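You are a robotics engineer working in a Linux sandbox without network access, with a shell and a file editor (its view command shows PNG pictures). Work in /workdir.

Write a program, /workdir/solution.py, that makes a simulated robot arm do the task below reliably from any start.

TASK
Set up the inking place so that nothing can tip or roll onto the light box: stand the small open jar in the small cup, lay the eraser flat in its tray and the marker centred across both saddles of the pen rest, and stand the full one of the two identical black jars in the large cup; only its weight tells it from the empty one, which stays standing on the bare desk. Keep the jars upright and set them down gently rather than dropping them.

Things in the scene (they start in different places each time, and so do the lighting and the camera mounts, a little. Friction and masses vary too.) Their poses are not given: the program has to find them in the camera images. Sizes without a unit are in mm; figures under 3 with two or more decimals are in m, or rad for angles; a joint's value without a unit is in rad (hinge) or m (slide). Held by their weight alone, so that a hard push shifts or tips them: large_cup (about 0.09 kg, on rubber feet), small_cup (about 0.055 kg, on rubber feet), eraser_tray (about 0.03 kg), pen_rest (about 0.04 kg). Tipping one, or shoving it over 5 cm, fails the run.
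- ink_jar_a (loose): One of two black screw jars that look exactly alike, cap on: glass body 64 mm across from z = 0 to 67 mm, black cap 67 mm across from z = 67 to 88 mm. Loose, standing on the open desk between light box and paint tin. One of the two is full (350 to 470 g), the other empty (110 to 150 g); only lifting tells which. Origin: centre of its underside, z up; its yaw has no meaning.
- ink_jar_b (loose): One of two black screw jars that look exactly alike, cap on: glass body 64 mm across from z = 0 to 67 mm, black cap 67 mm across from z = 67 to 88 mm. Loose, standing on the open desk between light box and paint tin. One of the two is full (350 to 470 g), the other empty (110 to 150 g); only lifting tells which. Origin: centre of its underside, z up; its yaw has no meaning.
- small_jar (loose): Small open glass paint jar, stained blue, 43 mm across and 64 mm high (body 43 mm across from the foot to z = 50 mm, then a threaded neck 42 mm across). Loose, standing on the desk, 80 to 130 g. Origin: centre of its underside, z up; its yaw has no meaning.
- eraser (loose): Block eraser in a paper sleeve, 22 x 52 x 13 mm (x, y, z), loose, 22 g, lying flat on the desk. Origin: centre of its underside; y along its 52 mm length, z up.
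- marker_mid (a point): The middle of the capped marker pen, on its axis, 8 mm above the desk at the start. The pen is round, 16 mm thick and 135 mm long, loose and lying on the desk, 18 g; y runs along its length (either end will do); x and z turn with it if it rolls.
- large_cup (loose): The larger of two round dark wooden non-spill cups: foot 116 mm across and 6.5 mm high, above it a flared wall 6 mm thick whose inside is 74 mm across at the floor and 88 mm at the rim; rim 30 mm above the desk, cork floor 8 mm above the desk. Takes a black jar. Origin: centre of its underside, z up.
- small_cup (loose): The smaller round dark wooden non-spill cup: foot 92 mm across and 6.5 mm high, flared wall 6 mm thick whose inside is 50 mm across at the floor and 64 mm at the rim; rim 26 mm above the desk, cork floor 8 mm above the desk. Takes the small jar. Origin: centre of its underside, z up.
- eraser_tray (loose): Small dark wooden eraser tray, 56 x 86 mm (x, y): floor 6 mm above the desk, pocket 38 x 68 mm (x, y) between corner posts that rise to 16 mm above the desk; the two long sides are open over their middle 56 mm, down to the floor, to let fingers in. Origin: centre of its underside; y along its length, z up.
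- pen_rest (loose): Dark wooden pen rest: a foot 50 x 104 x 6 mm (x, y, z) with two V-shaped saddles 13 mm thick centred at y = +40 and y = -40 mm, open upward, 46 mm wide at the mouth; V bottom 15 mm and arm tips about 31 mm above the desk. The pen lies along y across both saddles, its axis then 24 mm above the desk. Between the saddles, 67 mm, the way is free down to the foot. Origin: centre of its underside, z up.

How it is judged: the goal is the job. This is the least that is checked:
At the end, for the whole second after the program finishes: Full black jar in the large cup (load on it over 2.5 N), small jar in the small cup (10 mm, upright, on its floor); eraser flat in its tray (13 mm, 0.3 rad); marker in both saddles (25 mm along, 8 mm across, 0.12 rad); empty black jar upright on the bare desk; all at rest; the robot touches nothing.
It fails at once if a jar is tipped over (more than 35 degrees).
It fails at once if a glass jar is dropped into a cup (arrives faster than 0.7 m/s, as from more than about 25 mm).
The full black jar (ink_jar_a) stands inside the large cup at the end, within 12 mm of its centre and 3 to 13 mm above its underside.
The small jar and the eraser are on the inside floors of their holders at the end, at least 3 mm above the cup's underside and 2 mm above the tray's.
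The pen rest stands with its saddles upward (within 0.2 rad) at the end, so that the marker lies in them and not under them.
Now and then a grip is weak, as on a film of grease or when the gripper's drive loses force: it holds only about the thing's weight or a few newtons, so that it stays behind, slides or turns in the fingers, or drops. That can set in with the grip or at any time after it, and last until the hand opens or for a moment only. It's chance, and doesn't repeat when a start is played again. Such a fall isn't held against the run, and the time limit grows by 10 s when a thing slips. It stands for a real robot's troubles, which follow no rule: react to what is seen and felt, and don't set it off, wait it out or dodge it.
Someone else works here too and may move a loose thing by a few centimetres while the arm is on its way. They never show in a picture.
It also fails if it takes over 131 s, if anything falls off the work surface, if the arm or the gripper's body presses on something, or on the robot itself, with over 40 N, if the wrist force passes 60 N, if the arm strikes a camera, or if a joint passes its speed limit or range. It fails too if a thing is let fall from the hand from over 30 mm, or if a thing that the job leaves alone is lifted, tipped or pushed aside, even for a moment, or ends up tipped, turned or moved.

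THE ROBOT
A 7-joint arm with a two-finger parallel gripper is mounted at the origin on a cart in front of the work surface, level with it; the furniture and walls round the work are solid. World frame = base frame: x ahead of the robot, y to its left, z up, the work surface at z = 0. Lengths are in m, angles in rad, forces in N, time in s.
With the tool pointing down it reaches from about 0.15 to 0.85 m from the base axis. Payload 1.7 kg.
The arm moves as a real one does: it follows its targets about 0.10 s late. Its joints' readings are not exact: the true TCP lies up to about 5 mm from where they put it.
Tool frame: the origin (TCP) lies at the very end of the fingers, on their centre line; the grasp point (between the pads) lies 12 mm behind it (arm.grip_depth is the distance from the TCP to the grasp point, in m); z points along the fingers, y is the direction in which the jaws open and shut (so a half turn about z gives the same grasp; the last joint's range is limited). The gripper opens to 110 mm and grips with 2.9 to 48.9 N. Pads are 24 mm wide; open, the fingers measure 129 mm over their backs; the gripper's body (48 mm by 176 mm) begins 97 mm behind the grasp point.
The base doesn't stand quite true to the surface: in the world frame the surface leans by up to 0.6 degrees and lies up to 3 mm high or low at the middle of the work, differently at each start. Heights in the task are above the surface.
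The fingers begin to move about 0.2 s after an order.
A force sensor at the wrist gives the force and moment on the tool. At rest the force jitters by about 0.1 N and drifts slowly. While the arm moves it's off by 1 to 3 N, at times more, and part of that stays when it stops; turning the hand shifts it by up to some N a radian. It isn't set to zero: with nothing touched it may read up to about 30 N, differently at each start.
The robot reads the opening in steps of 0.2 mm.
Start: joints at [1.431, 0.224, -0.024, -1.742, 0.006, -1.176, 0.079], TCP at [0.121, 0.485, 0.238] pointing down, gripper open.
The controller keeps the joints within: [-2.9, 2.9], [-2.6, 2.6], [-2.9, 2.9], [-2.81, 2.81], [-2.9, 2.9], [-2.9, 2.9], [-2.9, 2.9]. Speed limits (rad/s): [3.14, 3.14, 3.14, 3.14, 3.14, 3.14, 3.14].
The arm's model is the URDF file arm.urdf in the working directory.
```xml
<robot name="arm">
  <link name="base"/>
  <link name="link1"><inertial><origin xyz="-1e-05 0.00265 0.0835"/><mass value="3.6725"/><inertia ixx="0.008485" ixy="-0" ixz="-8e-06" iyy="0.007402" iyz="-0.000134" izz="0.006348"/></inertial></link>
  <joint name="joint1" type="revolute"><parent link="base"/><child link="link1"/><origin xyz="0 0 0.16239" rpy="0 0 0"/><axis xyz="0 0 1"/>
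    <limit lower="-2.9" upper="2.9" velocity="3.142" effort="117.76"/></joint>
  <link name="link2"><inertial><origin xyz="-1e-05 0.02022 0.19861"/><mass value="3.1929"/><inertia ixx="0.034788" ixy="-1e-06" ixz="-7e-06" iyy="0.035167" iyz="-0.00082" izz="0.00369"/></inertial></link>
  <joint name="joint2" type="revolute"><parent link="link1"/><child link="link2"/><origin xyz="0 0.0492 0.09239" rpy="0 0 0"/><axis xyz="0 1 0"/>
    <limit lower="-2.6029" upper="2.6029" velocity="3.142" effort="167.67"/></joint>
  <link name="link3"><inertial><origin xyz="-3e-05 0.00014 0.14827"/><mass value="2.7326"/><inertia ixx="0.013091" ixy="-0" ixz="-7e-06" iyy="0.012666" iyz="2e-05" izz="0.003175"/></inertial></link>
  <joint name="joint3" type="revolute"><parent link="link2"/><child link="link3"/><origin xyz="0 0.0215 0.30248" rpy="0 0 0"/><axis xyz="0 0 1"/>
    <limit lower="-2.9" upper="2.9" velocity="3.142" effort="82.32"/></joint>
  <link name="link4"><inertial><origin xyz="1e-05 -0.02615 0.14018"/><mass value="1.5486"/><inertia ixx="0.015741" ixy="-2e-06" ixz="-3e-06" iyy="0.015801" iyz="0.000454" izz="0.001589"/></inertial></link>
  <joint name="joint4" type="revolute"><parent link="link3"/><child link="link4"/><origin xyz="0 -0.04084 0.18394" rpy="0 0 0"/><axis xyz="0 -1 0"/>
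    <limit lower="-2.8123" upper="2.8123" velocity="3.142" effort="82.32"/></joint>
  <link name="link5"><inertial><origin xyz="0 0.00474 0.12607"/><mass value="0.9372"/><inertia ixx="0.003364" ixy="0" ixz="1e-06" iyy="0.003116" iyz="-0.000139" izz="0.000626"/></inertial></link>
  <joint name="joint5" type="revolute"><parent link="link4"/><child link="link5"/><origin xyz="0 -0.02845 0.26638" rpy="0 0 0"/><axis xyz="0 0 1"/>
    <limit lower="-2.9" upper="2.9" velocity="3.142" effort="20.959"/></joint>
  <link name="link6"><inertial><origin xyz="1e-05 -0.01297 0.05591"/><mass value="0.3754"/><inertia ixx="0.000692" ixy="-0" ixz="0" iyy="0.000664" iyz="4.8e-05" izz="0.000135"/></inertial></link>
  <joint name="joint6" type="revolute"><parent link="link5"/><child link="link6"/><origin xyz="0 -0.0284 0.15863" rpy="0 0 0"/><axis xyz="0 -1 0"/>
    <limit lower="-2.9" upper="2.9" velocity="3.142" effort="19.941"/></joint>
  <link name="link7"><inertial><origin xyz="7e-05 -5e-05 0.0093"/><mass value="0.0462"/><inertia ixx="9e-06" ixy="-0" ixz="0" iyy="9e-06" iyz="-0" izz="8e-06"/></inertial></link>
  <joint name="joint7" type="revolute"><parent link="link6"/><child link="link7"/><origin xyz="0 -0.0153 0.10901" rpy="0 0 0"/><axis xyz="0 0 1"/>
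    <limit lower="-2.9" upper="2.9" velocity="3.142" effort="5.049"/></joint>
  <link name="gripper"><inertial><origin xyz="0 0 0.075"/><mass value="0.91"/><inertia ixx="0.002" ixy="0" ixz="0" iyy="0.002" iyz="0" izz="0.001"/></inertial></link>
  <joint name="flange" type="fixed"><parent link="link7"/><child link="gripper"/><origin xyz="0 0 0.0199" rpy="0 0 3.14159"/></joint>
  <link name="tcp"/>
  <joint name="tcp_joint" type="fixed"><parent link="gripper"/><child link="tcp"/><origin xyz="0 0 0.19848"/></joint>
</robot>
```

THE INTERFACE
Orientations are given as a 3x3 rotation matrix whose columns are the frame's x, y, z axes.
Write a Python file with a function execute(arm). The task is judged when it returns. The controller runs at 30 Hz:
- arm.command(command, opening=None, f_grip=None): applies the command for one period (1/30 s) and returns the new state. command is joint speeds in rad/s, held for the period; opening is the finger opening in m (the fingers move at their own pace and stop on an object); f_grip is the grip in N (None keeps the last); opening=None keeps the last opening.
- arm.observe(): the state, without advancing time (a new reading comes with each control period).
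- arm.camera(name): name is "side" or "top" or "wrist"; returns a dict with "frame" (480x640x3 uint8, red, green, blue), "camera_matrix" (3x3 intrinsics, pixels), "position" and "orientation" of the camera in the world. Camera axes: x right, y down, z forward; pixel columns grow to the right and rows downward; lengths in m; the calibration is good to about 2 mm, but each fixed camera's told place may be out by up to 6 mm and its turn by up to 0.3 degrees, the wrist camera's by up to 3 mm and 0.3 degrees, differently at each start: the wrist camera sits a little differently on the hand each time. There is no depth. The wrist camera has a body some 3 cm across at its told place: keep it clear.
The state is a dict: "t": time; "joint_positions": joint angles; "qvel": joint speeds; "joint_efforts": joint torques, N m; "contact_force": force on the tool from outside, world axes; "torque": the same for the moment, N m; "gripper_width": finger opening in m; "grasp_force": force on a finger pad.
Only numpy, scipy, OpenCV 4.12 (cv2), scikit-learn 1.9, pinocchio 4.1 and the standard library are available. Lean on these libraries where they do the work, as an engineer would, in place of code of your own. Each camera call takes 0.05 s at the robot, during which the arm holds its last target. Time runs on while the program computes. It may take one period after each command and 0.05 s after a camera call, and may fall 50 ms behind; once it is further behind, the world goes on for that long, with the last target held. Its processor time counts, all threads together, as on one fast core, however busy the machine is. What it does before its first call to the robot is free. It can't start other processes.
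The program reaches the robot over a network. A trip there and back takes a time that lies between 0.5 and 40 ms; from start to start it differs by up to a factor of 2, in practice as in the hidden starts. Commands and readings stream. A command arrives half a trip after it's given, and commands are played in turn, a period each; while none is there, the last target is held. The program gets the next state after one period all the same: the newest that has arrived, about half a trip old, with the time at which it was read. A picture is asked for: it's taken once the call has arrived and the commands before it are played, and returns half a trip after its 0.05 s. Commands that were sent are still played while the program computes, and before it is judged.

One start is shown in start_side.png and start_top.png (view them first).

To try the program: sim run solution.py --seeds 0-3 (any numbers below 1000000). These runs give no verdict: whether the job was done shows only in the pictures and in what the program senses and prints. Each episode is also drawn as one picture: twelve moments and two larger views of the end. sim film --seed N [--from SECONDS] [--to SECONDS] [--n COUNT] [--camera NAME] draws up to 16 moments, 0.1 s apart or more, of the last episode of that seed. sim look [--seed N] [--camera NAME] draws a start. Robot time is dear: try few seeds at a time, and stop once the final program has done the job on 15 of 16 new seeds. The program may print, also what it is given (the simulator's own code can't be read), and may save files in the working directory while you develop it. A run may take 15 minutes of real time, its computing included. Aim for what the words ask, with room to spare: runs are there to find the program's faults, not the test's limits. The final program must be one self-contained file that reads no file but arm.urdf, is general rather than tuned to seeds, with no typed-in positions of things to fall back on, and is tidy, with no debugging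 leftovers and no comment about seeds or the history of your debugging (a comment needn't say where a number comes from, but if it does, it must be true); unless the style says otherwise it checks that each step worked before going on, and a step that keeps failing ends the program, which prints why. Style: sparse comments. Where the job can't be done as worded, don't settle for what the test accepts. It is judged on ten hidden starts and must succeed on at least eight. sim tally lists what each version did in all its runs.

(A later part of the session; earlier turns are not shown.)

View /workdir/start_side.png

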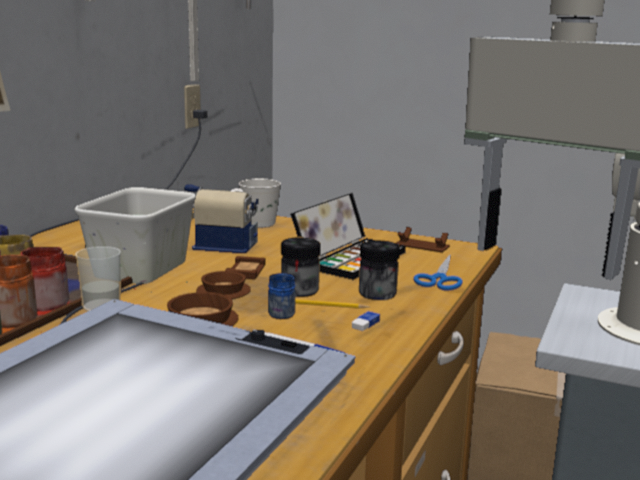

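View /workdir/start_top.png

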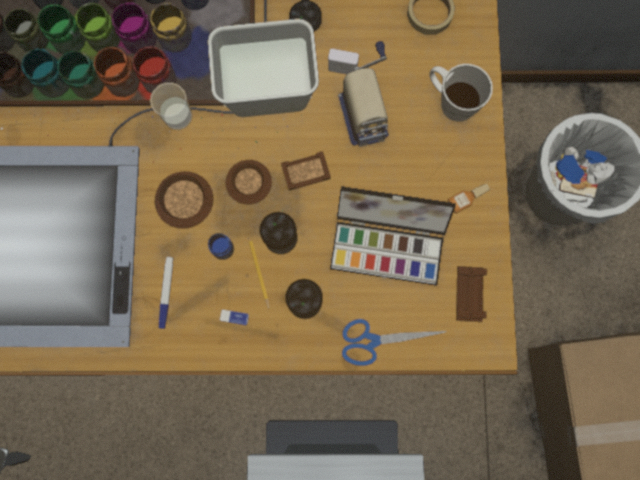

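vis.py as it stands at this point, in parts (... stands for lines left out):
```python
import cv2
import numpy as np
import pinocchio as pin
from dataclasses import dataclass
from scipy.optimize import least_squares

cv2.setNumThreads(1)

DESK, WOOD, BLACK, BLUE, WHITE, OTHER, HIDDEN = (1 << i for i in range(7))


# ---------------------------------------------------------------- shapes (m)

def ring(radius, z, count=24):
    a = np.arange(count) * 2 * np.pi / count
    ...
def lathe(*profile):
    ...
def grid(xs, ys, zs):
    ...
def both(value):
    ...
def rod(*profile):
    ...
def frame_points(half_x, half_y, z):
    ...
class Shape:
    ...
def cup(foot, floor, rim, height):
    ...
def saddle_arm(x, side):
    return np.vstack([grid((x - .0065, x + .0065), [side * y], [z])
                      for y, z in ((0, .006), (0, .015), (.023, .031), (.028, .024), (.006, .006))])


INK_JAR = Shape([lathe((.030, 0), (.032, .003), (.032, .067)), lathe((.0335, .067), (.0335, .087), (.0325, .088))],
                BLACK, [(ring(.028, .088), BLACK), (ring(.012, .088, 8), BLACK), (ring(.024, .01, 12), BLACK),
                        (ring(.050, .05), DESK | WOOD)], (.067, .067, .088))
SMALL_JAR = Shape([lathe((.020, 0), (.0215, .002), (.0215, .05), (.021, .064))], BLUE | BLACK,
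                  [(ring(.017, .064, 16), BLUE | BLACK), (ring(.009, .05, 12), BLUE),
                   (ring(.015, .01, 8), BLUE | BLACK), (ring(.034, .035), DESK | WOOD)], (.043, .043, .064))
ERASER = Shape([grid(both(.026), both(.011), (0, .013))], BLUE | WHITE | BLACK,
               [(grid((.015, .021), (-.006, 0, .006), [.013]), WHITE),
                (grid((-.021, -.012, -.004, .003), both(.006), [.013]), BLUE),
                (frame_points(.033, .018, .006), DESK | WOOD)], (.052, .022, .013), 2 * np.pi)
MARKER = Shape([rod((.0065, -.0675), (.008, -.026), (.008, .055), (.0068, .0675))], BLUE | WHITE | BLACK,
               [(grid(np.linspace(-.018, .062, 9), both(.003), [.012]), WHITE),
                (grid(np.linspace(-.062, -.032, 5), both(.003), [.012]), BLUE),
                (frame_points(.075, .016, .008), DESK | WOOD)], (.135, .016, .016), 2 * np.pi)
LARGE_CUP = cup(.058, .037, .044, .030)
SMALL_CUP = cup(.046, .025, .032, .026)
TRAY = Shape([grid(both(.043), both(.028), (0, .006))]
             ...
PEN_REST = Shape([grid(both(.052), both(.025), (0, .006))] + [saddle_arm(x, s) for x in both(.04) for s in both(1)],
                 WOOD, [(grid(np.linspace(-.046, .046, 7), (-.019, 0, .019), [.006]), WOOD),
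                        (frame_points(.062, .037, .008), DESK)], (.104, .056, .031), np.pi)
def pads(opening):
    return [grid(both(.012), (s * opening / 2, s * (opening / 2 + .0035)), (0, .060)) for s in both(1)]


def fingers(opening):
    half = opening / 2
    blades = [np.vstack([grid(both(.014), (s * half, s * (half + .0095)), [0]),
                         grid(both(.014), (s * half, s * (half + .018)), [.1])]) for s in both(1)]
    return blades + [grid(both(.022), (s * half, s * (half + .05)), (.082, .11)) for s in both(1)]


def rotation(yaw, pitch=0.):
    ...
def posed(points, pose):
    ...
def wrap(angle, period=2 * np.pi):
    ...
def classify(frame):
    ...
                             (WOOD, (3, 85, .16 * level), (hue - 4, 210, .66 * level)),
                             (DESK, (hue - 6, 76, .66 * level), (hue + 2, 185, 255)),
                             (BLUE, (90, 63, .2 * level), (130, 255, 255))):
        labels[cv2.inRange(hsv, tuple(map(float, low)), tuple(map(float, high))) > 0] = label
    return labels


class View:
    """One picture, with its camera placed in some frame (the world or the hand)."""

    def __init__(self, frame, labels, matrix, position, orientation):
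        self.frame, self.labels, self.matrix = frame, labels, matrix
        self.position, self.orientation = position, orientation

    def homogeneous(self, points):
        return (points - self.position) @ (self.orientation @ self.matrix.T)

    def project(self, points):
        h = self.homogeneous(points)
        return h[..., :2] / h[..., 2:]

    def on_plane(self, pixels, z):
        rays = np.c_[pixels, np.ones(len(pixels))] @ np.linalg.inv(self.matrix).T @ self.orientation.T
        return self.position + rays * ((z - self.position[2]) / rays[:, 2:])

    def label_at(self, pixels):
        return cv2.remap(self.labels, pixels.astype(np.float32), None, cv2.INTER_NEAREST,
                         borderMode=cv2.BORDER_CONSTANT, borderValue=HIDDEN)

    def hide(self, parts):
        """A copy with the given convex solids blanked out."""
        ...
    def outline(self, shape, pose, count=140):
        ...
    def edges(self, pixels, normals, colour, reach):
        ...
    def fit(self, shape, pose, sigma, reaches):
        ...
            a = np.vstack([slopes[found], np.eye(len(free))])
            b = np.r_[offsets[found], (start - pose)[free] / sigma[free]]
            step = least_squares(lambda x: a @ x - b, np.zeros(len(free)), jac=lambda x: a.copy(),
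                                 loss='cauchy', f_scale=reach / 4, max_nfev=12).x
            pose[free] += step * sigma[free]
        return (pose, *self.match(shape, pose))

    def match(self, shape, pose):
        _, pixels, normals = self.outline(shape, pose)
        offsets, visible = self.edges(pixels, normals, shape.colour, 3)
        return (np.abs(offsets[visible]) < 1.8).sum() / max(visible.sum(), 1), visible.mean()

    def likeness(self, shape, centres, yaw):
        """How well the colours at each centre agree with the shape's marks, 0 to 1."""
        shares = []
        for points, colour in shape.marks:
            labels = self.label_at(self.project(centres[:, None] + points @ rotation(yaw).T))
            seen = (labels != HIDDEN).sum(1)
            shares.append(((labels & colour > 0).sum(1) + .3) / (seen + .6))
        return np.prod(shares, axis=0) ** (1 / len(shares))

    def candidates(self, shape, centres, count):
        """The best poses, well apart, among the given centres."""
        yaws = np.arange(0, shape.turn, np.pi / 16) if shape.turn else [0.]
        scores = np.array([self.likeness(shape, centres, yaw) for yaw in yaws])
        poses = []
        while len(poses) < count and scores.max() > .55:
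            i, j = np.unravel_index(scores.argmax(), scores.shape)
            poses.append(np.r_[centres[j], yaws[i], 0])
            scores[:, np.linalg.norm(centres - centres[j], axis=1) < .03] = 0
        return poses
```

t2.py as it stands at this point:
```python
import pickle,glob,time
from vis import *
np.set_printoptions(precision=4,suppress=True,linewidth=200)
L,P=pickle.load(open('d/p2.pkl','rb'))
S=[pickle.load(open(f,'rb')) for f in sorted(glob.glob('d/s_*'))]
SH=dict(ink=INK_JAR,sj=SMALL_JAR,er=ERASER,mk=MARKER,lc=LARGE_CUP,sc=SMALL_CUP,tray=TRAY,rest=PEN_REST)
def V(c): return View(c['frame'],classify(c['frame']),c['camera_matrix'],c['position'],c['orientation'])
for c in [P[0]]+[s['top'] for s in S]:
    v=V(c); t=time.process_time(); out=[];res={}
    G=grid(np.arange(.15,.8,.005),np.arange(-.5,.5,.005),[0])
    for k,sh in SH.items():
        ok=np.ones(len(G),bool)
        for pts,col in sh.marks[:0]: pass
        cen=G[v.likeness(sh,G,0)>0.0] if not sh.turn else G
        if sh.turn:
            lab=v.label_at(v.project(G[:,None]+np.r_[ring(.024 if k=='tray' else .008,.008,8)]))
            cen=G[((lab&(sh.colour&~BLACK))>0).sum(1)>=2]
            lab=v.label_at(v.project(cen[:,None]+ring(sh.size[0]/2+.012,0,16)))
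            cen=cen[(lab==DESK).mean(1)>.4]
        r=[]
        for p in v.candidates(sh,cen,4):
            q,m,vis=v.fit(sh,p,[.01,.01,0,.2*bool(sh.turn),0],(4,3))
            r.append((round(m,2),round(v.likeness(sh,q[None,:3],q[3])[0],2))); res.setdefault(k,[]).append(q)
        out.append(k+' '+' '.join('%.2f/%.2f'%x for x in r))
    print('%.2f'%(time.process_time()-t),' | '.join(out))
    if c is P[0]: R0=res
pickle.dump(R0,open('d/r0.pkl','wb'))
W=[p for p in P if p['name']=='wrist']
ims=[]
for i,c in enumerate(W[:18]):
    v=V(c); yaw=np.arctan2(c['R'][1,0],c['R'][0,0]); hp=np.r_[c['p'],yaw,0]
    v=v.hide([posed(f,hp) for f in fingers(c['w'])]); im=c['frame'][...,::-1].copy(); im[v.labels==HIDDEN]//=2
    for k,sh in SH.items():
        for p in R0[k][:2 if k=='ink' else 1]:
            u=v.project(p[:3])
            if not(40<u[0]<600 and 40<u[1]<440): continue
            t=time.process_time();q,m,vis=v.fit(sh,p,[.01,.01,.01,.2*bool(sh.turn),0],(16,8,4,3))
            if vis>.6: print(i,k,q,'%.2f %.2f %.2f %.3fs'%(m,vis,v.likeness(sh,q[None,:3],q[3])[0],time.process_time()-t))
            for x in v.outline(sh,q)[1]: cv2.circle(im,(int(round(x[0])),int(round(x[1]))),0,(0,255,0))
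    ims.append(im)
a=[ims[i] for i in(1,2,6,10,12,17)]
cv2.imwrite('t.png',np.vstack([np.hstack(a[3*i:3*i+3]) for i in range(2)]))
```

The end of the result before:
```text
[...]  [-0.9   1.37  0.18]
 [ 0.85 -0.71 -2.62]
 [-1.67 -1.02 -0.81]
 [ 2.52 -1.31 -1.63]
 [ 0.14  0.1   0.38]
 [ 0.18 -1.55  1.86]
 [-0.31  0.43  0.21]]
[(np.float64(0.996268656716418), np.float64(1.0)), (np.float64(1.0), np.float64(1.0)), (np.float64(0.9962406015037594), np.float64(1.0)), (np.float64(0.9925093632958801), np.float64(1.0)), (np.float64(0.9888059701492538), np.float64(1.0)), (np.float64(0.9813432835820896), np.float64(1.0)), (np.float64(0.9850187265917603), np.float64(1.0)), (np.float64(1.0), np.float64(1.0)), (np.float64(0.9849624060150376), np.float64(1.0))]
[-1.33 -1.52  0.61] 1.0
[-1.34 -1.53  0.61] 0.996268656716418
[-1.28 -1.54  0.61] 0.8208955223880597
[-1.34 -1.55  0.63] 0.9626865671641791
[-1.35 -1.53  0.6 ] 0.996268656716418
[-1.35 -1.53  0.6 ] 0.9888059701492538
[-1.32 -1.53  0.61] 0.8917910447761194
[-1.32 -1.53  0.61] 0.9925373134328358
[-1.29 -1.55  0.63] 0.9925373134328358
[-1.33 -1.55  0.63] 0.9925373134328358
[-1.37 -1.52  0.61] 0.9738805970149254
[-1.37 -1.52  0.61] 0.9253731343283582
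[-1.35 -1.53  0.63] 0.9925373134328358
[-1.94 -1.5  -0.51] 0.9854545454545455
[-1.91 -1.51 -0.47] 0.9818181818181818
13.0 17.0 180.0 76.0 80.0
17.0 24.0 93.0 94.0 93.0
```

```bash
cd /workdir; python - <<'E'
s=open('vis.py').read()
head,body=s.split("DESK, WOOD",1)
body="DESK, WOOD"+body
body=body.replace('''    return [grid(both(.012), (s * opening / 2, s * (opening / 2 + .0035)), (0, .060)) for s in both(1)]''',
'''    parts = [grid(both(.011), (s * opening / 2, s * (opening / 2 + .003)), (.0015, .0587)) for s in both(1)]
    return Shape(parts, BLACK, [], ())''')
body=body.replace('''    blades = [np.vstack([grid(both(.014), (s * half, s * (half + .0095)), [0]),
                         grid(both(.014), (s * half, s * (half + .018)), [.1])]) for s in both(1)]
    return blades + [grid(both(.022), (s * half, s * (half + .05)), (.082, .11)) for s in both(1)]''',
'''    blades = [np.vstack([grid(both(.0125), (s * half, s * (half + .0095)), [0]),
                         grid(both(.0135), (s * half, s * (half + .016)), [.1])]) for s in both(1)]
    return blades + [grid(both(.016), (s * half, s * (half + .05)), (.088, .11)) for s in both(1)]''')
body=body.replace("ERASER = Shape([grid(both(.026), both(.011), (0, .013))],","ERASER = Shape([np.vstack([grid((-.0255, .009), both(.011), (0, .0128)), grid([.0255], both(.0095), (.001, .012))])],\n              ")
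body=body.replace("lathe((.020, 0), (.0215, .002), (.0215, .05), (.021, .064))","lathe((.019, 0), (.0213, .003), (.0213, .05), (.020, .064))")
body=body.replace("rod((.0065, -.0675), (.008, -.026), (.008, .055), (.0068, .0675))","rod((.0055, -.067), (.008, -.026), (.0077, .055), (.0065, .067))")
body=body[:body.index("    def candidates")]+'''    def search(self, shape, centres, sigma, count=3):
        """Poses at which the shape is convincingly seen, best first, starting from the given centres."""
        probe = ring(shape.size[1] / 2 - .004, shape.size[2] / 2, 8)
        colour = shape.colour if shape.colour == BLACK else shape.colour & ~BLACK
        centres = centres[(self.label_at(self.project(centres[:, None] + probe)) & colour > 0).sum(1) >= 2]
        if len(centres):
            around = self.label_at(self.project(centres[:, None] + ring(shape.size[0] / 2 + .015, 0, 16)))
            centres = centres[(around & (DESK | WOOD | HIDDEN) > 0).mean(1) > .4]
        if not len(centres):
            return []
        yaws = np.arange(0, shape.turn, np.pi / 16) if shape.turn else [0.]
        scores = np.array([self.likeness(shape, centres, yaw) for yaw in yaws])
        found = []
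        for _ in range(count):
            i, j = np.unravel_index(scores.argmax(), scores.shape)
            if scores[i, j] < .55:
                break
            found.append(self.confirm(shape, np.r_[centres[j], yaws[i], 0], sigma))
            scores[:, np.linalg.norm(centres - centres[j], axis=1) < .03] = 0
        return [s for s in sorted(filter(None, found), key=lambda s: -s.quality) if s.visible > .4]

    def confirm(self, shape, pose, sigma):
        """The sighting of the shape within about a centimetre of the pose, or None."""
        reach = int(.011 * self.matrix[0, 0] / self.homogeneous(pose[:3])[2])
        pose, match, visible = self.fit(shape, pose, sigma, (reach, max(reach // 2, 3), 3))
        likeness = self.likeness(shape, pose[None, :3], pose[3])[0]
        if visible > .2 and match > .6 and likeness > .7 and match + likeness > 1.55:
            return Sighting(pose, match * likeness, visible)
        return None
'''
body=body.replace("class View:","Sighting = namedtuple('Sighting', 'pose quality visible')\n\n\nclass View:")
body=body.replace('''    def match(self, shape, pose):
        _, pixels, normals = self.outline(shape, pose)
        offsets, visible = self.edges(pixels, normals, shape.colour, 3)
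''','''    def match(self, shape, pose, skip_blended=False):
        _, pixels, normals = self.outline(shape, pose)
        offsets, visible = self.edges(pixels, normals, shape.colour, 3)
        if skip_blended:
            visible &= self.label_at((pixels + 4 * normals)[None])[0] & shape.colour == 0
''')
i=body.index("    def on_plane"); j=body.index("    def label_at"); body=body[:i]+body[j:]
head='''"""Sets up the inking place: eraser in its tray, both jars in their cups, marker on its rest.

The top camera finds the things, the wrist camera fits their silhouettes before each grip and set-down and
watches the grip on the way, and the wrist force weighs the black jars and ends every descent.
"""
from collections import namedtuple
from dataclasses import dataclass

import cv2
import numpy as np
import pinocchio as pin
from scipy import ndimage
from scipy.interpolate import BPoly
from scipy.optimize import least_squares

cv2.setNumThreads(1)

DT = 1 / 30
HOVER = .13        # fingertip height for travel with an empty hand
CLEARANCE = .014   # gap under a carried thing
TWIST = 2.5        # usable turn of the hand either side of the arm's direction
REACH = .8
ATTEMPTS = 5
FLIP = np.diag([1., -1., -1.])  # between the tool frame and the hand frame, which has z up
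'''
tail='''

# ---------------------------------------------------------------- robot

class Retry(Exception):
    """A step did not work and may be tried again."""


class Slip(Retry):
    """The held thing has moved in the fingers or left them."""


class Failure(Exception):
    """The job cannot be finished."""


class Robot:
    """Moves the hand, pointing down, through targets x, y, z, yaw."""

    def __init__(self, arm):
        self.arm = arm
        self.model = pin.buildModelFromUrdf('arm.urdf')
        self.data = self.model.createData()
        self.tcp = self.model.getFrameId('tcp')
        self.state = arm.observe()
        self.q = np.array(self.state['joint_positions'], float)
        self.target = self.pose()
        self.calibrate_wrist()

    def forward(self, q):
        pin.framesForwardKinematics(self.model, self.data, np.asarray(q, float))
        return self.data.oMf[self.tcp].copy()

    def pose(self):
        tool = self.forward(self.state['joint_positions'])
        azimuth = np.arctan2(tool.translation[1], tool.translation[0])
        yaw = np.arctan2(tool.rotation[1, 0], tool.rotation[0, 0])
        return np.r_[tool.translation, azimuth + wrap(yaw - azimuth)]

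    @property
    def width(self):
        return self.state['gripper_width']

    @property
    def lift(self):
        return self.state['contact_force'][2]

    def step(self, target=None, **grip):
        if target is not None:
            self.target = np.array(target, float)
        q, turn = self.q.copy(), rotation(self.target[3]) @ FLIP
        for _ in range(2):
            tool = self.forward(q)
            # The seventh row keeps the elbow in the arm's vertical plane.
            error = np.r_[self.target[:3] - tool.translation, pin.log3(turn @ tool.rotation.T), -.05 * q[2]]
            jacobian = pin.computeFrameJacobian(self.model, self.data, q, self.tcp, pin.LOCAL_WORLD_ALIGNED)
            q += np.linalg.lstsq(np.vstack([jacobian, np.eye(7)[2]]), error, rcond=1e-3)[0]
        speeds = (np.clip(q, self.model.lowerPositionLimit + .05, self.model.upperPositionLimit - .05) - self.q) / DT
        speeds /= max(1, np.abs(speeds).max() / 2.5)
        self.q += speeds * DT
        self.state = self.arm.command(speeds, **grip)

    def wait(self, seconds):
        """Holds still; returns the mean upward force meanwhile."""
        forces = []
        for _ in range(round(seconds / DT)):
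            self.step()
            forces.append(self.lift)
        return np.mean(forces)

    def follow(self, path, speed, stop=None, acceleration=1.):
        """Runs along a path of targets; returns True if stop() ended it early."""
        path = np.vstack([self.target, path])
        along = np.r_[0, np.cumsum(np.linalg.norm(np.diff(path, axis=0) * (1, 1, 1, .2), axis=1) + 1e-9)]
        speed = min(speed, np.sqrt(along[-1] * acceleration / 1.5))
        ramp = np.hanning(round(1.5 * speed / acceleration / DT) + 4)[1:-1]
        pace = np.convolve(np.ones(int(along[-1] / speed / DT) + 1), ramp)
        for s in np.cumsum(pace) / pace.sum() * along[-1]:
            self.step([np.interp(s, along, column) for column in path.T])
            if stop and stop():
                return True
        return False

    def move(self, target, speed=.45, stop=None):
        return self.follow([target], speed, stop)

    def move_z(self, z, speed=.3, stop=None):
        return self.move(np.r_[self.target[:2], z, self.target[3]], speed, stop)

    def lower(self, z, speed, limit, free):
        """Descends until the upward force exceeds its free value by the limit; returns the contact height."""
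        def touching():
            return self.lift - free > limit

        if not self.move_z(z, speed, touching):
            for _ in range(4):
                self.step()
                if touching():
                    break
            else:
                return None
        height = self.pose()[2]
        self.step(np.r_[self.target[:2], height - .0005, self.target[3]])
        return height

    def grip(self, opening, force=None):
        """Orders an opening and waits until the fingers have stopped."""
        self.step(opening=opening, f_grip=force)
        widths = []
        while len(widths) < 10 or (np.ptp(widths[-3:]) > .0005 and len(widths) < 45):
            self.step()
            widths.append(self.width)

    def calibrate_wrist(self):
        """Finds how far the wrist camera sits from its told place, from where it sees the finger pads."""
        shot = self.arm.camera('wrist')
        tool = self.forward(self.state['joint_positions'])
        to_hand = FLIP @ tool.rotation.T
        position, orientation = to_hand @ (shot['position'] - tool.translation), to_hand @ shot['orientation']
        view = View(shot['frame'], cv2.blur(shot['frame'].max(2), (3, 3)), shot['camera_matrix'], position, orientation)
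        metal = grid((-.004, 0, .004), both(self.width / 2 + .003), (.066, .07, .074))
        dark = view.labels < .62 * np.median(view.label_at(view.project(metal)[None]))
        view.labels = np.where(dark, BLACK, OTHER).astype(np.uint8)
        pose, match, _ = view.fit(pads(self.width), np.zeros(5), (.003, .003, .003, 0, 0), (14, 8, 4, 3))
        self.mount_error = pose[:3] if match > .7 else np.zeros(3)
        self.mount = position - self.mount_error, orientation

    def top_view(self):
        shot = self.arm.camera('top')
        return View(shot['frame'], classify(shot['frame']), shot['camera_matrix'], shot['position'], shot['orientation'])

    def wrist_views(self, held=()):
        """One picture as seen from the hand and, with the held parts blanked out, from the world."""
        shot = self.arm.camera('wrist')
        hand = View(shot['frame'], classify(shot['frame']), shot['camera_matrix'], *self.mount).hide(fingers(self.width))
        position = shot['position'] - shot['orientation'] @ self.mount[1].T @ self.mount_error
        return hand, View(hand.frame, hand.hide(held).labels, hand.matrix, position, shot['orientation'])


# ---------------------------------------------------------------- scene

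@dataclass(eq=False)
class Thing:
    name: str
    shape: Shape
    pose: np.ndarray
    seat: float = 0        # holders: height at which their thing rests
    grip_height: float = 0  # of the fingertips above its underside
    grip_force: float = 0
    astray: bool = False   # dropped or misplaced, so its height is not known

    @property
    def top(self):
        return self.pose[2] + self.shape.size[2]

    @property
    def sigma(self):
        return np.array([.01, .01, .01 if self.astray else .0005, .2 if self.shape.turn else 0, 0])

    def solids(self):
        return [posed(part, self.pose) for part in self.shape.parts]


class Scene:
    """Where the things are, how the desk lies and what else stands on it."""
    CELL = .004
    CORNER = np.array([0, -REACH])
    CELLS = (round(REACH / CELL) + 25, round(2 * REACH / CELL))
    LOW, TALL = .012, .10  # heights assumed for slender and for bulky clutter

    def __init__(self, top):
        self.levels = {}
        self.things = []
        self.full_or_empty = self.add(top, 'black jar', INK_JAR, 2, grip_height=.040, grip_force=30)
        self.small_jar, = self.add(top, 'small jar', SMALL_JAR, grip_height=.026, grip_force=18)
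        self.large_cup, = self.add(top, 'large cup', LARGE_CUP, seat=.008)
        self.small_cup, = self.add(top, 'small cup', SMALL_CUP, seat=.008)
        self.pen_rest, = self.add(top, 'pen rest', PEN_REST, seat=.016)
        self.tray, = self.add(top, 'eraser tray', TRAY, seat=.006)
        self.marker, = self.add(top, 'marker', MARKER, grip_height=.002, grip_force=15)
        self.eraser, = self.add(top, 'eraser', ERASER, grip_height=.0025, grip_force=15)
        self.clutter = self.map_clutter(top)

    def add(self, top, name, shape, count=1, **properties):
        sightings = top.search(shape, self.everywhere(), (.01, .01, 0, .2 if shape.turn else 0, 0), count + 2)
        if len(sightings) < count:
            raise Failure(f'cannot find the {name}')
        things = [Thing(name, shape, s.pose, **properties) for s in sightings[:count]]
        self.things += things
        return things

    @staticmethod
    def everywhere():
        centres = grid(np.arange(0, REACH, .005), np.arange(-REACH, REACH, .005), [0])
        return centres[np.linalg.norm(centres, axis=1) < REACH]

    def map_clutter(self, top):
        cells = np.indices(self.CELLS).transpose(1, 2, 0) * self.CELL + self.CORNER
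        top = top.hide([solid for thing in self.things for solid in thing.solids()])
        pixels = top.project(np.dstack([cells, np.zeros(self.CELLS)]))
        labels = top.label_at(pixels)
        in_picture = ((pixels > 0) & (pixels < top.labels.shape[::-1])).all(2)
        taken = (labels & (DESK | HIDDEN) == 0) | ~in_picture
        blobs, _ = ndimage.label(taken, np.ones((3, 3)))
        taken &= np.bincount(blobs.ravel())[blobs] > 8
        bulky = ndimage.binary_opening(ndimage.binary_closing(taken, np.ones((3, 3))), np.ones((8, 8)))
        bulky = ndimage.binary_dilation(bulky, iterations=6, mask=ndimage.binary_closing(taken, np.ones((5, 5))))
        return np.maximum(taken * self.LOW, bulky * self.TALL).astype(np.float32)

    def heights(self, margin, without=()):
        """A lookup of the tallest thing within the margin of given points."""
        heights = self.clutter.copy()
        for thing in self.things:
            if thing not in without:
                cells = (np.vstack(thing.solids())[:, :2] - self.CORNER) / self.CELL
                hull = cv2.convexHull(np.rint(cells[:, ::-1]).astype(np.int32))
                height = float(thing.top - self.desk(thing.pose))
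                heights = np.maximum(heights, cv2.fillConvexPoly(np.zeros_like(heights), hull, height))
        size = 2 * round(margin / self.CELL) + 1
        heights = cv2.dilate(heights, cv2.getStructuringElement(cv2.MORPH_ELLIPSE, (size, size)))

        def lookup(points):
            cells = np.rint((points - self.CORNER) / self.CELL).astype(int)
            return heights[cells[..., 0].clip(0, self.CELLS[0] - 1), cells[..., 1].clip(0, self.CELLS[1] - 1)]
        return lookup

    def desk(self, point):
        """Height of the desk, from a plane through the measured levels that favours those nearby."""
        rows, values = [np.diag([1 / .005, 1 / .007, 1 / .007])], [np.zeros(3)]
        for x, y, z, sigma in self.levels.values():
            offset = np.array([x, y]) - point[:2]
            sigma += .004 * np.linalg.norm(offset)
            rows.append(np.r_[1, offset] / sigma)
            values.append(z / sigma)
        return np.linalg.lstsq(np.vstack(rows), np.hstack(values), rcond=None)[0][0]

    def locate(self, thing, view, held=None, centres=None):
        """Looks for the thing where it was, then round about or at the given centres."""
        others = [t for t in self.things if t is not thing and t is not held]
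        view = view.hide([solid for t in others if t.top > thing.top and not t.astray for solid in t.solids()])
        if centres is None:
            if view.match(thing.shape, thing.pose)[1] < .2:
                return None
            offsets = np.arange(-.08, .081, .005)
            centres = grid(offsets, offsets, [0]) + thing.pose[:3]
        sighting = view.confirm(thing.shape, thing.pose, thing.sigma)
        for sighting in [sighting] if sighting else view.search(thing.shape, centres, thing.sigma):
            if all(distance(t.pose, sighting.pose) > .04 for t in others if t.shape is thing.shape):
                if thing.seat and sighting.visible > .8 and view.position[2] < .5:
                    self.measure_level(thing, view, sighting.pose)
                return sighting
        return None

    def measure_level(self, holder, view, pose):
        pose, match, _ = view.fit(holder.shape, pose, holder.sigma + (0, 0, .01, 0, 0), (4, 3))
        if match > .88:
            self.levels[holder] = (*pose[:3], .0012)

    def measure(self, thing, view, held=None):
        """Updates the thing's pose; returns how far off it was."""
        sighting = self.locate(thing, view, held)
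        if not sighting:
            raise Retry(f'the {thing.name} is not in sight')
        shift = distance(sighting.pose, thing.pose)
        thing.pose = sighting.pose
        return shift

    def watch(self, view, held=None, things=None):
        """Notes things that have been moved; returns whether there were any."""
        moved = False
        for thing in things or self.things:
            sighting = thing is not held and self.locate(thing, view, held)
            if sighting and sighting.visible > .4 and distance(sighting.pose, thing.pose) > .015:
                thing.pose, moved = sighting.pose, True
        return moved

    def ground(self, thing, holder=None):
        thing.pose[2] = self.desk(thing.pose) + (holder.seat if holder else 0)


def distance(a, b):
    return np.linalg.norm(a[:2] - b[:2])


def spread(points, poses):
    """Flat points of the hand frame at each of the poses x, y, yaw."""
    placed = (points[:, 0] + 1j * points[:, 1]) * np.exp(1j * poses[..., 2:]) + poses[..., :1] + 1j * poses[..., 1:2]
    return np.stack([placed.real, placed.imag], axis=-1)


def footprint(shape):
    length, width, _ = shape.size
    if shape.turn:
        return grid(np.linspace(-length / 2, length / 2, round(length / .015) + 1), both(width / 2), [0])
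    return np.vstack([ring(width / 2, 0, 14), ring(width / 4, 0, 4)])


def finger_print(opening):
    return grid((-.012, 0, .012), (*both(opening / 2), *both(opening / 2 + .012)), [0])


def usable_yaws(point, yaws):
    return yaws[np.abs(yaws - np.arctan2(point[1], point[0])) < TWIST]


def plan_carry(scene, thing, start, goal):
    """A smooth route x, y, yaw that stays over bare desk where it can, and the height needed along it."""
    near, far = scene.heights(.012, [thing]), scene.heights(.03, [thing])
    body, tips = footprint(thing.shape), finger_print(thing.shape.size[1])

    def needed(heights, routes):
        return np.maximum(heights(spread(body, routes)).max(-1), heights(spread(tips, routes)).max(-1) - thing.grip_height)

    def bezier(samples):
        return BPoly(np.eye(6)[:, None], [0, 1])(np.linspace(0, 1, samples))

    random = np.random.default_rng(0)
    best = np.linspace(start, goal, 6)
    scatter = np.zeros((6, 3))
    scatter[1:-1] = .35 * distance(start, goal) * np.array([1, 1, 8 if thing.shape.turn else 0])
    basis = bezier(36)
    for _ in range(7):
        controls = best + scatter * random.normal(size=(100, 6, 3))
        controls[0] = best
        routes = basis @ controls
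        steps = np.diff(routes, axis=1)
        lengths = np.linalg.norm(steps * (1, 1, .05), axis=2)
        cost = (lengths * (1 + 60 * needed(near, routes[:, 1:]) + 25 * needed(far, routes[:, 1:]))).sum(1)
        if thing.shape is MARKER:  # carried end first, it will not roll on if it drops
            yaws = routes[:, 1:, 2]
            cost += 1.5 * np.abs(steps[..., 1] * np.cos(yaws) - steps[..., 0] * np.sin(yaws)).sum(1)
        cost += 10 * (np.abs(routes[..., 2] - np.arctan2(routes[..., 1], routes[..., 0])) > TWIST + .1).any(1)
        best, scatter = controls[cost.argmin()], scatter * .72
    route = bezier(150) @ best
    along = np.r_[0, np.cumsum(np.linalg.norm(np.diff(route, axis=0) * (1, 1, .07), axis=1))]
    ramps = needed(near, route) - 1.2 * np.maximum(np.abs(along[:, None] - along) - .004, 0)
    return route, ndimage.gaussian_filter1d(ramps.max(1), 1.5, mode='nearest')


# ---------------------------------------------------------------- handling

class Hold:
    """A thing in the fingers: its pose in the hand frame, followed with the wrist camera."""
    SIGMA = (.004, .0005, .008, .01, .1)

    def __init__(self, robot, thing):
        self.robot, self.thing, self.width = robot, thing, robot.width
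        hand = robot.pose()
        pose = np.r_[rotation(-hand[3]) @ (thing.pose[:3] - hand[:3]), 0, 0]
        pose[1] = 0
        if thing.shape.turn:
            pose[3] = np.pi * round(wrap(thing.pose[3] - hand[3]) / np.pi)
        view, _ = robot.wrist_views()
        self.gripped, _, _ = view.fit(thing.shape, pose, (.002, .001, thing.sigma[2], .01, 0), (8, 4, 3))
        self.reference, _, _ = view.fit(thing.shape, self.gripped, self.SIGMA, (4, 3))
        self.seen = self.reference

    @property
    def pose(self):
        return self.gripped + self.seen - self.reference

    @property
    def depth(self):
        """How far the thing's lowest point hangs below the fingertips."""
        return -posed(np.vstack(self.thing.shape.parts), self.pose)[:, 2].min()

    @property
    def lost(self):
        return self.robot.width < .6 * self.width

    def feel(self):
        if self.lost:
            raise Slip(f'the {self.thing.name} fell from the fingers')
        if self.robot.state['grasp_force'] < .4 * self.thing.grip_force:
            raise Slip(f'the grip on the {self.thing.name} went weak')

    def look(self):
        """Updates the pose in the hand; returns the world view and whether the thing has slipped."""
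        shape = self.thing.shape
        view, world = self.robot.wrist_views([posed(part, self.seen) for part in shape.parts])
        seen, _, _ = view.fit(shape, self.reference, self.SIGMA, (6, 3))
        match = view.match(shape, seen, True)[0]
        if match < .75:
            for drop in (0, .015, .03):
                pose, _, _ = view.fit(shape, self.seen - (0, 0, drop, 0, 0), np.multiply(self.SIGMA, 2), (24, 12, 6, 3))
                other = view.match(shape, pose, True)[0]
                if other > match + .05:
                    seen, match = pose, other
        if match > .5:
            self.seen = seen
        points = np.vstack(shape.parts)
        shift = np.linalg.norm(posed(points, self.seen) - posed(points, self.reference), axis=1).max()
        return world, shift > .006 or match < .3

    def check(self):
        self.feel()
        world, slipped = self.look()
        if slipped:
            raise Slip(f'the {self.thing.name} slid in the fingers')
        return world


class Job:
    def __init__(self, arm):
        self.robot = Robot(arm)
        self.home = self.robot.target.copy()
        self.scene = Scene(self.robot.top_view())
        self.weights = {}
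        self.full_jar = None

    def say(self, text):
        print(f"{self.robot.state['t']:5.1f} s: {text}")

    def hover(self, point, yaw):
        robot = self.robot
        if robot.target[2] < HOVER - .001:
            robot.move_z(HOVER)
        robot.move(np.r_[point[:2], HOVER, yaw])

    def look(self):
        self.robot.wait(.2)
        return self.robot.wrist_views()[1]

    def choose_grip(self, thing, pose, preferred, gaps):
        """The yaw and opening at the pose that leave the fingers most room."""
        if thing.shape.turn:
            yaws = usable_yaws(pose, pose[3] + np.pi * np.arange(-4, 5))
        else:
            yaws = usable_yaws(pose, preferred + np.arange(-12, 13) * np.pi / 12)
        poses = np.c_[np.tile(pose[:2], (len(yaws), 1)), yaws]
        tips = pose[2] - self.scene.desk(pose) + thing.grip_height
        lookups = [(self.scene.heights(margin, [thing]), weight) for margin, weight in ((.004, 20), (.012, 4), (.024, 1))]
        options = []
        for rank, gap in enumerate(gaps):
            opening = thing.shape.size[1] + gap
            points = spread(finger_print(opening), poses)
            cost = sum(weight * (heights(points) > tips - .001).any(1) for heights, weight in lookups)
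            options += [(c + .5 * abs(yaw - preferred) + 1.2 * rank, yaw, opening) for c, yaw in zip(cost, yaws)]
        return min(options)[1:]

    def approach(self, thing):
        """Brings the open fingers to just above the thing, following it if it is moved."""
        robot, scene = self.robot, self.scene
        gaps = (.022, .012) if thing.shape.turn else (.034, .022, .012)
        for _ in range(ATTEMPTS):
            azimuth = np.arctan2(thing.pose[1], thing.pose[0])
            yaw, opening = self.choose_grip(thing, thing.pose, azimuth, gaps)
            robot.step(opening=opening)
            self.hover(thing.pose, yaw)
            view = self.look()
            scene.watch(view)
            if not thing.astray:
                scene.ground(thing)
            if scene.measure(thing, view) > .015 or distance(thing.pose, robot.target) > .02:
                continue
            yaw, opening = self.choose_grip(thing, thing.pose, yaw, gaps)
            robot.step(opening=opening)
            self.hover(thing.pose, yaw)
            points = spread(finger_print(opening), np.r_[thing.pose[:2], yaw])
            beneath = min(scene.heights(.004, [thing])(points).max(), .04)
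            robot.move_z(max(thing.top, scene.desk(thing.pose) + beneath) + .014)
            if scene.measure(thing, self.look()) < .006:
                if thing.shape.turn:
                    yaw += wrap(thing.pose[3] - yaw, np.pi)
                robot.move(np.r_[thing.pose[:2], robot.target[2], yaw])
                return beneath
        raise Retry(f'the {thing.name} does not stay put')

    def pick(self, thing):
        """Grips the thing and lifts it just clear; returns the hold and the thing's weight."""
        robot, scene = self.robot, self.scene
        beneath = self.approach(thing)
        free, desk = robot.lift, scene.desk(thing.pose)
        height = thing.pose[2] + thing.grip_height
        if thing.shape.turn:
            # Flat things leave little room, so the fingertips feel for the desk.
            contact = robot.lower(max(height + .005, desk + beneath + .006), .04, 4, free)
            if contact is None:
                contact = robot.lower(height - .009, .012, 3, free)
            if contact is not None:
                if abs(contact - desk) < .005 and not beneath:
                    scene.levels[len(scene.levels)] = (*robot.target[:2], contact, .0002)
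                    if not thing.astray:
                        scene.ground(thing)
                height = max(contact, thing.pose[2]) + thing.grip_height
            robot.move_z(height)
        elif robot.lower(height, .09, 5, free) is not None:
            raise Retry(f'the fingers met something beside the {thing.name}')
        if not thing.shape.turn:
            robot.wait(.15)
            free = robot.wait(.2)
            scene.measure(thing, robot.wrist_views()[1])
            if distance(thing.pose, robot.target) > .006:
                raise Retry(f'the {thing.name} is not between the fingers')
        robot.grip(0, thing.grip_force)
        if abs(robot.width - thing.shape.size[1]) > .006:
            robot.grip(min(thing.shape.size[1] + .02, .11))
            raise Retry(f'the fingers did not close on the {thing.name}')
        return Hold(robot, thing), free

    def weigh(self, hold, free):
        """Lifts the thing just clear, slowly, as speed upsets the force sensor; returns its weight."""
        robot = self.robot
        robot.move_z(robot.target[2] + CLEARANCE, .035, hold.feel)
        robot.wait(.2)
        weight = free - robot.wait(.3)
        hold.check()
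        return weight

    def carry(self, hold, holder):
        """Takes the thing to just above its holder, low and under watch, and centres it there."""
        robot, scene, thing = self.robot, self.scene, hold.thing
        ticks = itertools.count(1)

        def scene_changed():
            hold.feel()
            if next(ticks) % 9:
                return False
            nearby = [t for t in scene.things if distance(t.pose, robot.target) < .14]
            return scene.watch(hold.check(), thing, nearby or [thing])

        scene.watch(robot.top_view(), thing)
        for _ in range(ATTEMPTS):
            seat = holder.pose + (0, 0, holder.seat, 0, 0)
            yaw, _ = self.choose_grip(thing, seat, robot.target[3], [.016])
            route, heights = plan_carry(scene, thing, robot.target[[0, 1, 3]], np.r_[seat[:2], yaw])
            heights += np.linspace(scene.desk(route[0]), scene.desk(route[-1]), len(route)) + CLEARANCE + hold.depth
            path = np.c_[route[:, :2], heights, route[:, 2]]
            robot.move(path[0], .15, hold.feel)
            if robot.follow(path, .2 if thing.shape.turn else .14, scene_changed, .5):
                continue
            robot.wait(.2)
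            view = hold.check()
            scene.ground(holder)
            if scene.measure(holder, view, thing) < .02:
                return
        raise Retry(f'the {holder.name} does not stay put')

    def over(self, hold, pose):
        """The hand target that puts the held thing above the pose."""
        yaw = self.robot.target[3]
        if hold.thing.shape.turn:
            yaw += wrap(pose[3] - yaw - hold.pose[3], np.pi)
        return np.r_[pose[:2] - (rotation(yaw) @ hold.pose[:3])[:2], self.robot.target[2], yaw]

    def insert(self, hold, holder):
        robot = self.robot
        for _ in range(ATTEMPTS):
            robot.move(self.over(hold, holder.pose), .08, hold.feel)
            robot.wait(.2)
            self.scene.measure(holder, hold.check(), hold.thing)
            if distance(self.over(hold, holder.pose), robot.target) < .002:
                break
        robot.move(self.over(hold, holder.pose), .08)
        self.set_down(hold, holder)

    def set_down(self, hold, holder=None):
        """Lowers the thing until it is carried by what is beneath, then lets go."""
        robot, thing = self.robot, hold.thing
        floor = self.scene.desk(robot.target) + (holder.seat if holder else 0)
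        height, free = floor + hold.depth, robot.wait(.1)
        contact = None
        if robot.target[2] > height + .006:
            contact = robot.lower(height + .005, .04, 3, free)
        if contact is None:
            contact = robot.lower(min(height, robot.target[2]) - .004, .012, 1.5, free)
        hand = robot.pose()
        thing.pose = np.r_[posed(hold.pose[:3], np.r_[hand, 0])[:2], floor, hand[3] + hold.pose[3], 0]
        thing.astray = contact is not None and contact > height + .006
        robot.grip(min(hold.width + (.014 if thing.shape.turn else .022), .11))

    def rescue(self, hold, holder):
        """Puts a thing that cannot be carried on with down on the nearest safe spot."""
        robot, scene, thing = self.robot, self.scene, hold.thing
        robot.wait(.1)
        if not hold.lost:
            hold.look()
        if hold.lost:
            thing.pose = np.r_[robot.target[:2], scene.desk(robot.target), robot.target[3] + hold.pose[3], 0]
            thing.astray = True
            return
        offsets = np.arange(-.12, .121, .004)
        spots = grid(offsets, offsets, [0]) + robot.target[[0, 1, 3]]
        clear = scene.heights(.006, [thing])(spread(footprint(thing.shape), spots)).max(1) == 0
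        clear &= scene.heights(.012, [thing])(spread(finger_print(hold.width), spots)).max(1) < thing.grip_height
        ways = np.linalg.norm(spots[:, :2] - robot.target[:2], axis=1) + ~clear
        if holder and distance(holder.pose, robot.target) < ways.min():
            robot.move(self.over(hold, holder.pose), .08)
        else:
            holder = None
            robot.move(np.r_[spots[ways.argmin(), :2], robot.target[2:]], .08)
        robot.wait(.1)
        hold.look()
        self.set_down(hold, holder)

    def find_again(self, thing, holder):
        """Looks with the wrist camera and, failing that, from the top with the arm out of the way."""
        robot, scene = self.robot, self.scene
        self.hover(robot.target, robot.target[3])
        view = self.look()
        scene.watch(view, things=[t for t in scene.things if t is not thing])
        sighting = scene.locate(thing, view)
        if not sighting:
            self.retire()
            view = robot.top_view()
            scene.watch(view, things=[t for t in scene.things if t is not thing])
            sighting = scene.locate(thing, view, centres=scene.everywhere())
        if not sighting:
            raise Failure(f'the {thing.name} is nowhere to be seen standing or lying as it should')
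        thing.pose = sighting.pose
        if holder:
            sighting = scene.locate(holder, view)
            if sighting:
                holder.pose = sighting.pose

    def retire(self):
        self.hover(self.robot.target, self.robot.target[3])
        self.robot.move(self.home)
        self.robot.wait(.2)

    def seated(self, thing, holder, slack=0.):
        along, across, _ = np.abs(rotation(-holder.pose[3]) @ (thing.pose[:3] - holder.pose[:3]))
        if thing.pose[2] > self.scene.desk(holder.pose) + holder.seat + .008:
            return False
        if not thing.shape.turn:
            return np.hypot(along, across) < .007 + slack
        turn = abs(wrap(thing.pose[3] - holder.pose[3], np.pi))
        if thing.shape is MARKER:
            return along < .012 + slack and across < .005 + slack and turn < .08
        return along < .008 + slack and across < .007 + slack and turn < .2

    def is_full(self, jar, weight):
        self.say(f'this black jar weighs {weight:.1f} N')
        self.weights[jar] = weight
        return weight > 3 or (weight > 2.2 and weight > min(self.weights.values()) + 1.2)

    def stow(self, things, holder):
        """Puts a thing in the holder; of two things, the one that proves heavy."""
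        scene = self.scene
        things = sorted(things, key=lambda t: distance(t.pose, holder.pose))
        failures = 0
        while failures < ATTEMPTS:
            thing, hold = things[0], None
            try:
                hold, free = self.pick(thing)
                weight = self.weigh(hold, free)
                if len(things) > 1 and not self.is_full(thing, weight):
                    self.set_down(hold)
                    failures += len(self.weights) > 1
                    things.reverse()
                    continue
                things = [thing]
                self.carry(hold, holder)
                self.insert(hold, holder)
            except Retry as trouble:
                self.say(trouble)
                if hold:
                    self.rescue(hold, holder if len(things) == 1 else None)
            self.find_again(thing, holder)
            if len(things) == 1 and self.seated(thing, holder):
                thing.astray = False
                self.say(f'the {thing.name} is in the {holder.name}')
                return thing
            thing.astray |= distance(thing.pose, holder.pose) < holder.shape.size[0] / 2
            failures += 1
        raise Failure(f'could not get the {things[0].name} into the {holder.name}')

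    def run(self):
        scene = self.scene
        pairs = [([scene.eraser], scene.tray), ([scene.small_jar], scene.small_cup),
                 (scene.full_or_empty, scene.large_cup), ([scene.marker], scene.pen_rest)]
        pairs = [(self.stow(things, holder), holder) for things, holder in pairs]
        for _ in range(ATTEMPTS):
            self.retire()
            scene.watch(self.robot.top_view())
            undone = [pair for pair in pairs if not self.seated(*pair, slack=.006)]
            if not undone:
                self.say('everything is in its place')
                return
            for thing, holder in undone:
                self.stow([thing], holder)
        raise Failure('things do not stay in their holders')


def execute(arm):
    try:
        Job(arm).run()
    except Failure as failure:
        print(f'stopped: {failure}')
'''
head=head.replace("from collections","import itertools\nfrom collections")
open('solution.py','w').write(head+body+tail)
E
cat > t4.py <<'E'
import pickle,glob,time
from solution import *
np.set_printoptions(precision=4,suppress=True,linewidth=200)
L,P=pickle.load(open('d/p2.pkl','rb'))
S=[pickle.load(open(f,'rb')) for f in sorted(glob.glob('d/s_*'))]
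def V(c): return View(c['frame'],classify(c['frame']),c['camera_matrix'],c['position'],c['orientation'])
ims=[]
for c in [P[0]]+[s['top'] for s in S]:
    t=time.process_time(); sc=Scene(V(c)); t1=time.process_time()
    G=np.indices(sc.CELLS).transpose(1,2,0)*sc.CELL+sc.CORNER
    h=sc.heights(0)(G); im=cv2.resize(cv2.applyColorMap((np.sqrt(h*10)*255).astype('uint8'),cv2.COLORMAP_BONE),None,fx=3,fy=3,interpolation=0)
    for th,ho in((sc.marker,sc.pen_rest),(sc.eraser,sc.tray),(sc.small_jar,sc.small_cup),(sc.full_or_empty[0],sc.large_cup),(sc.full_or_empty[1],sc.large_cup)):
        y0=wrap(th.pose[3]-.3,np.pi)+.3; y1=y0+wrap(ho.pose[3]-y0,np.pi)
        t2=time.process_time(); r,hh=plan_carry(sc,th,np.r_[th.pose[:2],y0],np.r_[ho.pose[:2],y1]); t3=time.process_time()
        for p,z in list(zip(r,hh))[::5]:
            col=(0,255,0) if z<.015 else (0,255,255) if z<.04 else (0,0,255)
            f=lambda p:tuple(int(x) for x in ((p-sc.CORNER)/sc.CELL*3)[::-1])
            d=np.array([np.cos(p[2]),np.sin(p[2])])*(.06 if th is sc.marker else .004)
            cv2.line(im,f(p[:2]-d),f(p[:2]+d),col,1)
        if th is sc.marker: tm=t3-t2
        if th.shape is not INK_JAR and th is not sc.marker: th.pose[:2]=ho.pose[:2]
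    print('%.2f %.2f %.2f'%(t1-t,tm,t3-t2)); ims.append(im[180:650,300:950][::-1,::-1])
cv2.imwrite('t.png',np.vstack([np.hstack(ims[3*i:3*i+3]) for i in range(3)]))
E
python t4.py
```

View /workdir/t.png

```text
Traceback (most recent call last):
  File "/workdir/t4.py", line 9, in <module>
    t=time.process_time(); sc=Scene(V(c)); t1=time.process_time()
                              ~~~~~^^^^^^
  File "/workdir/solution.py", line 464, in __init__
    self.full_or_empty = self.add(top, 'black jar', INK_JAR, 2, grip_height=.040, grip_force=30)
                         ~~~~~~~~^^^^^^^^^^^^^^^^^^^^^^^^^^^^^^^^^^^^^^^^^^^^^^^^^^^^^^^^^^^^^^^
  File "/workdir/solution.py", line 475, in add
    sightings = top.search(shape, self.everywhere(), (.01, .01, 0, .2 if shape.turn else 0, 0), count + 2)
  File "/workdir/solution.py", line 266, in search
    centres = centres[(self.label_at(self.project(centres[:, None] + probe)) & colour > 0).sum(1) >= 2]
                       ~~~~~~~~~~~~~^^^^^^^^^^^^^^^^^^^^^^^^^^^^^^^^^^^^^^^^
  File "/workdir/solution.py", line 170, in label_at
    return cv2.remap(self.labels, pixels.astype(np.float32), None, cv2.INTER_NEAREST,
           ~~~~~~~~~^^^^^^^^^^^^^^^^^^^^^^^^^^^^^^^^^^^^^^^^^^^^^^^^^^^^^^^^^^^^^^^^^
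cv2.error: OpenCV(4.12.0) /io/opencv/modules/imgproc/src/imgwarp.cpp:1713: error: (-215:Assertion failed) dst.cols < SHRT_MAX && dst.rows < SHRT_MAX && src.cols < SHRT_MAX && src.rows < SHRT_MAX in function 'remap'
```

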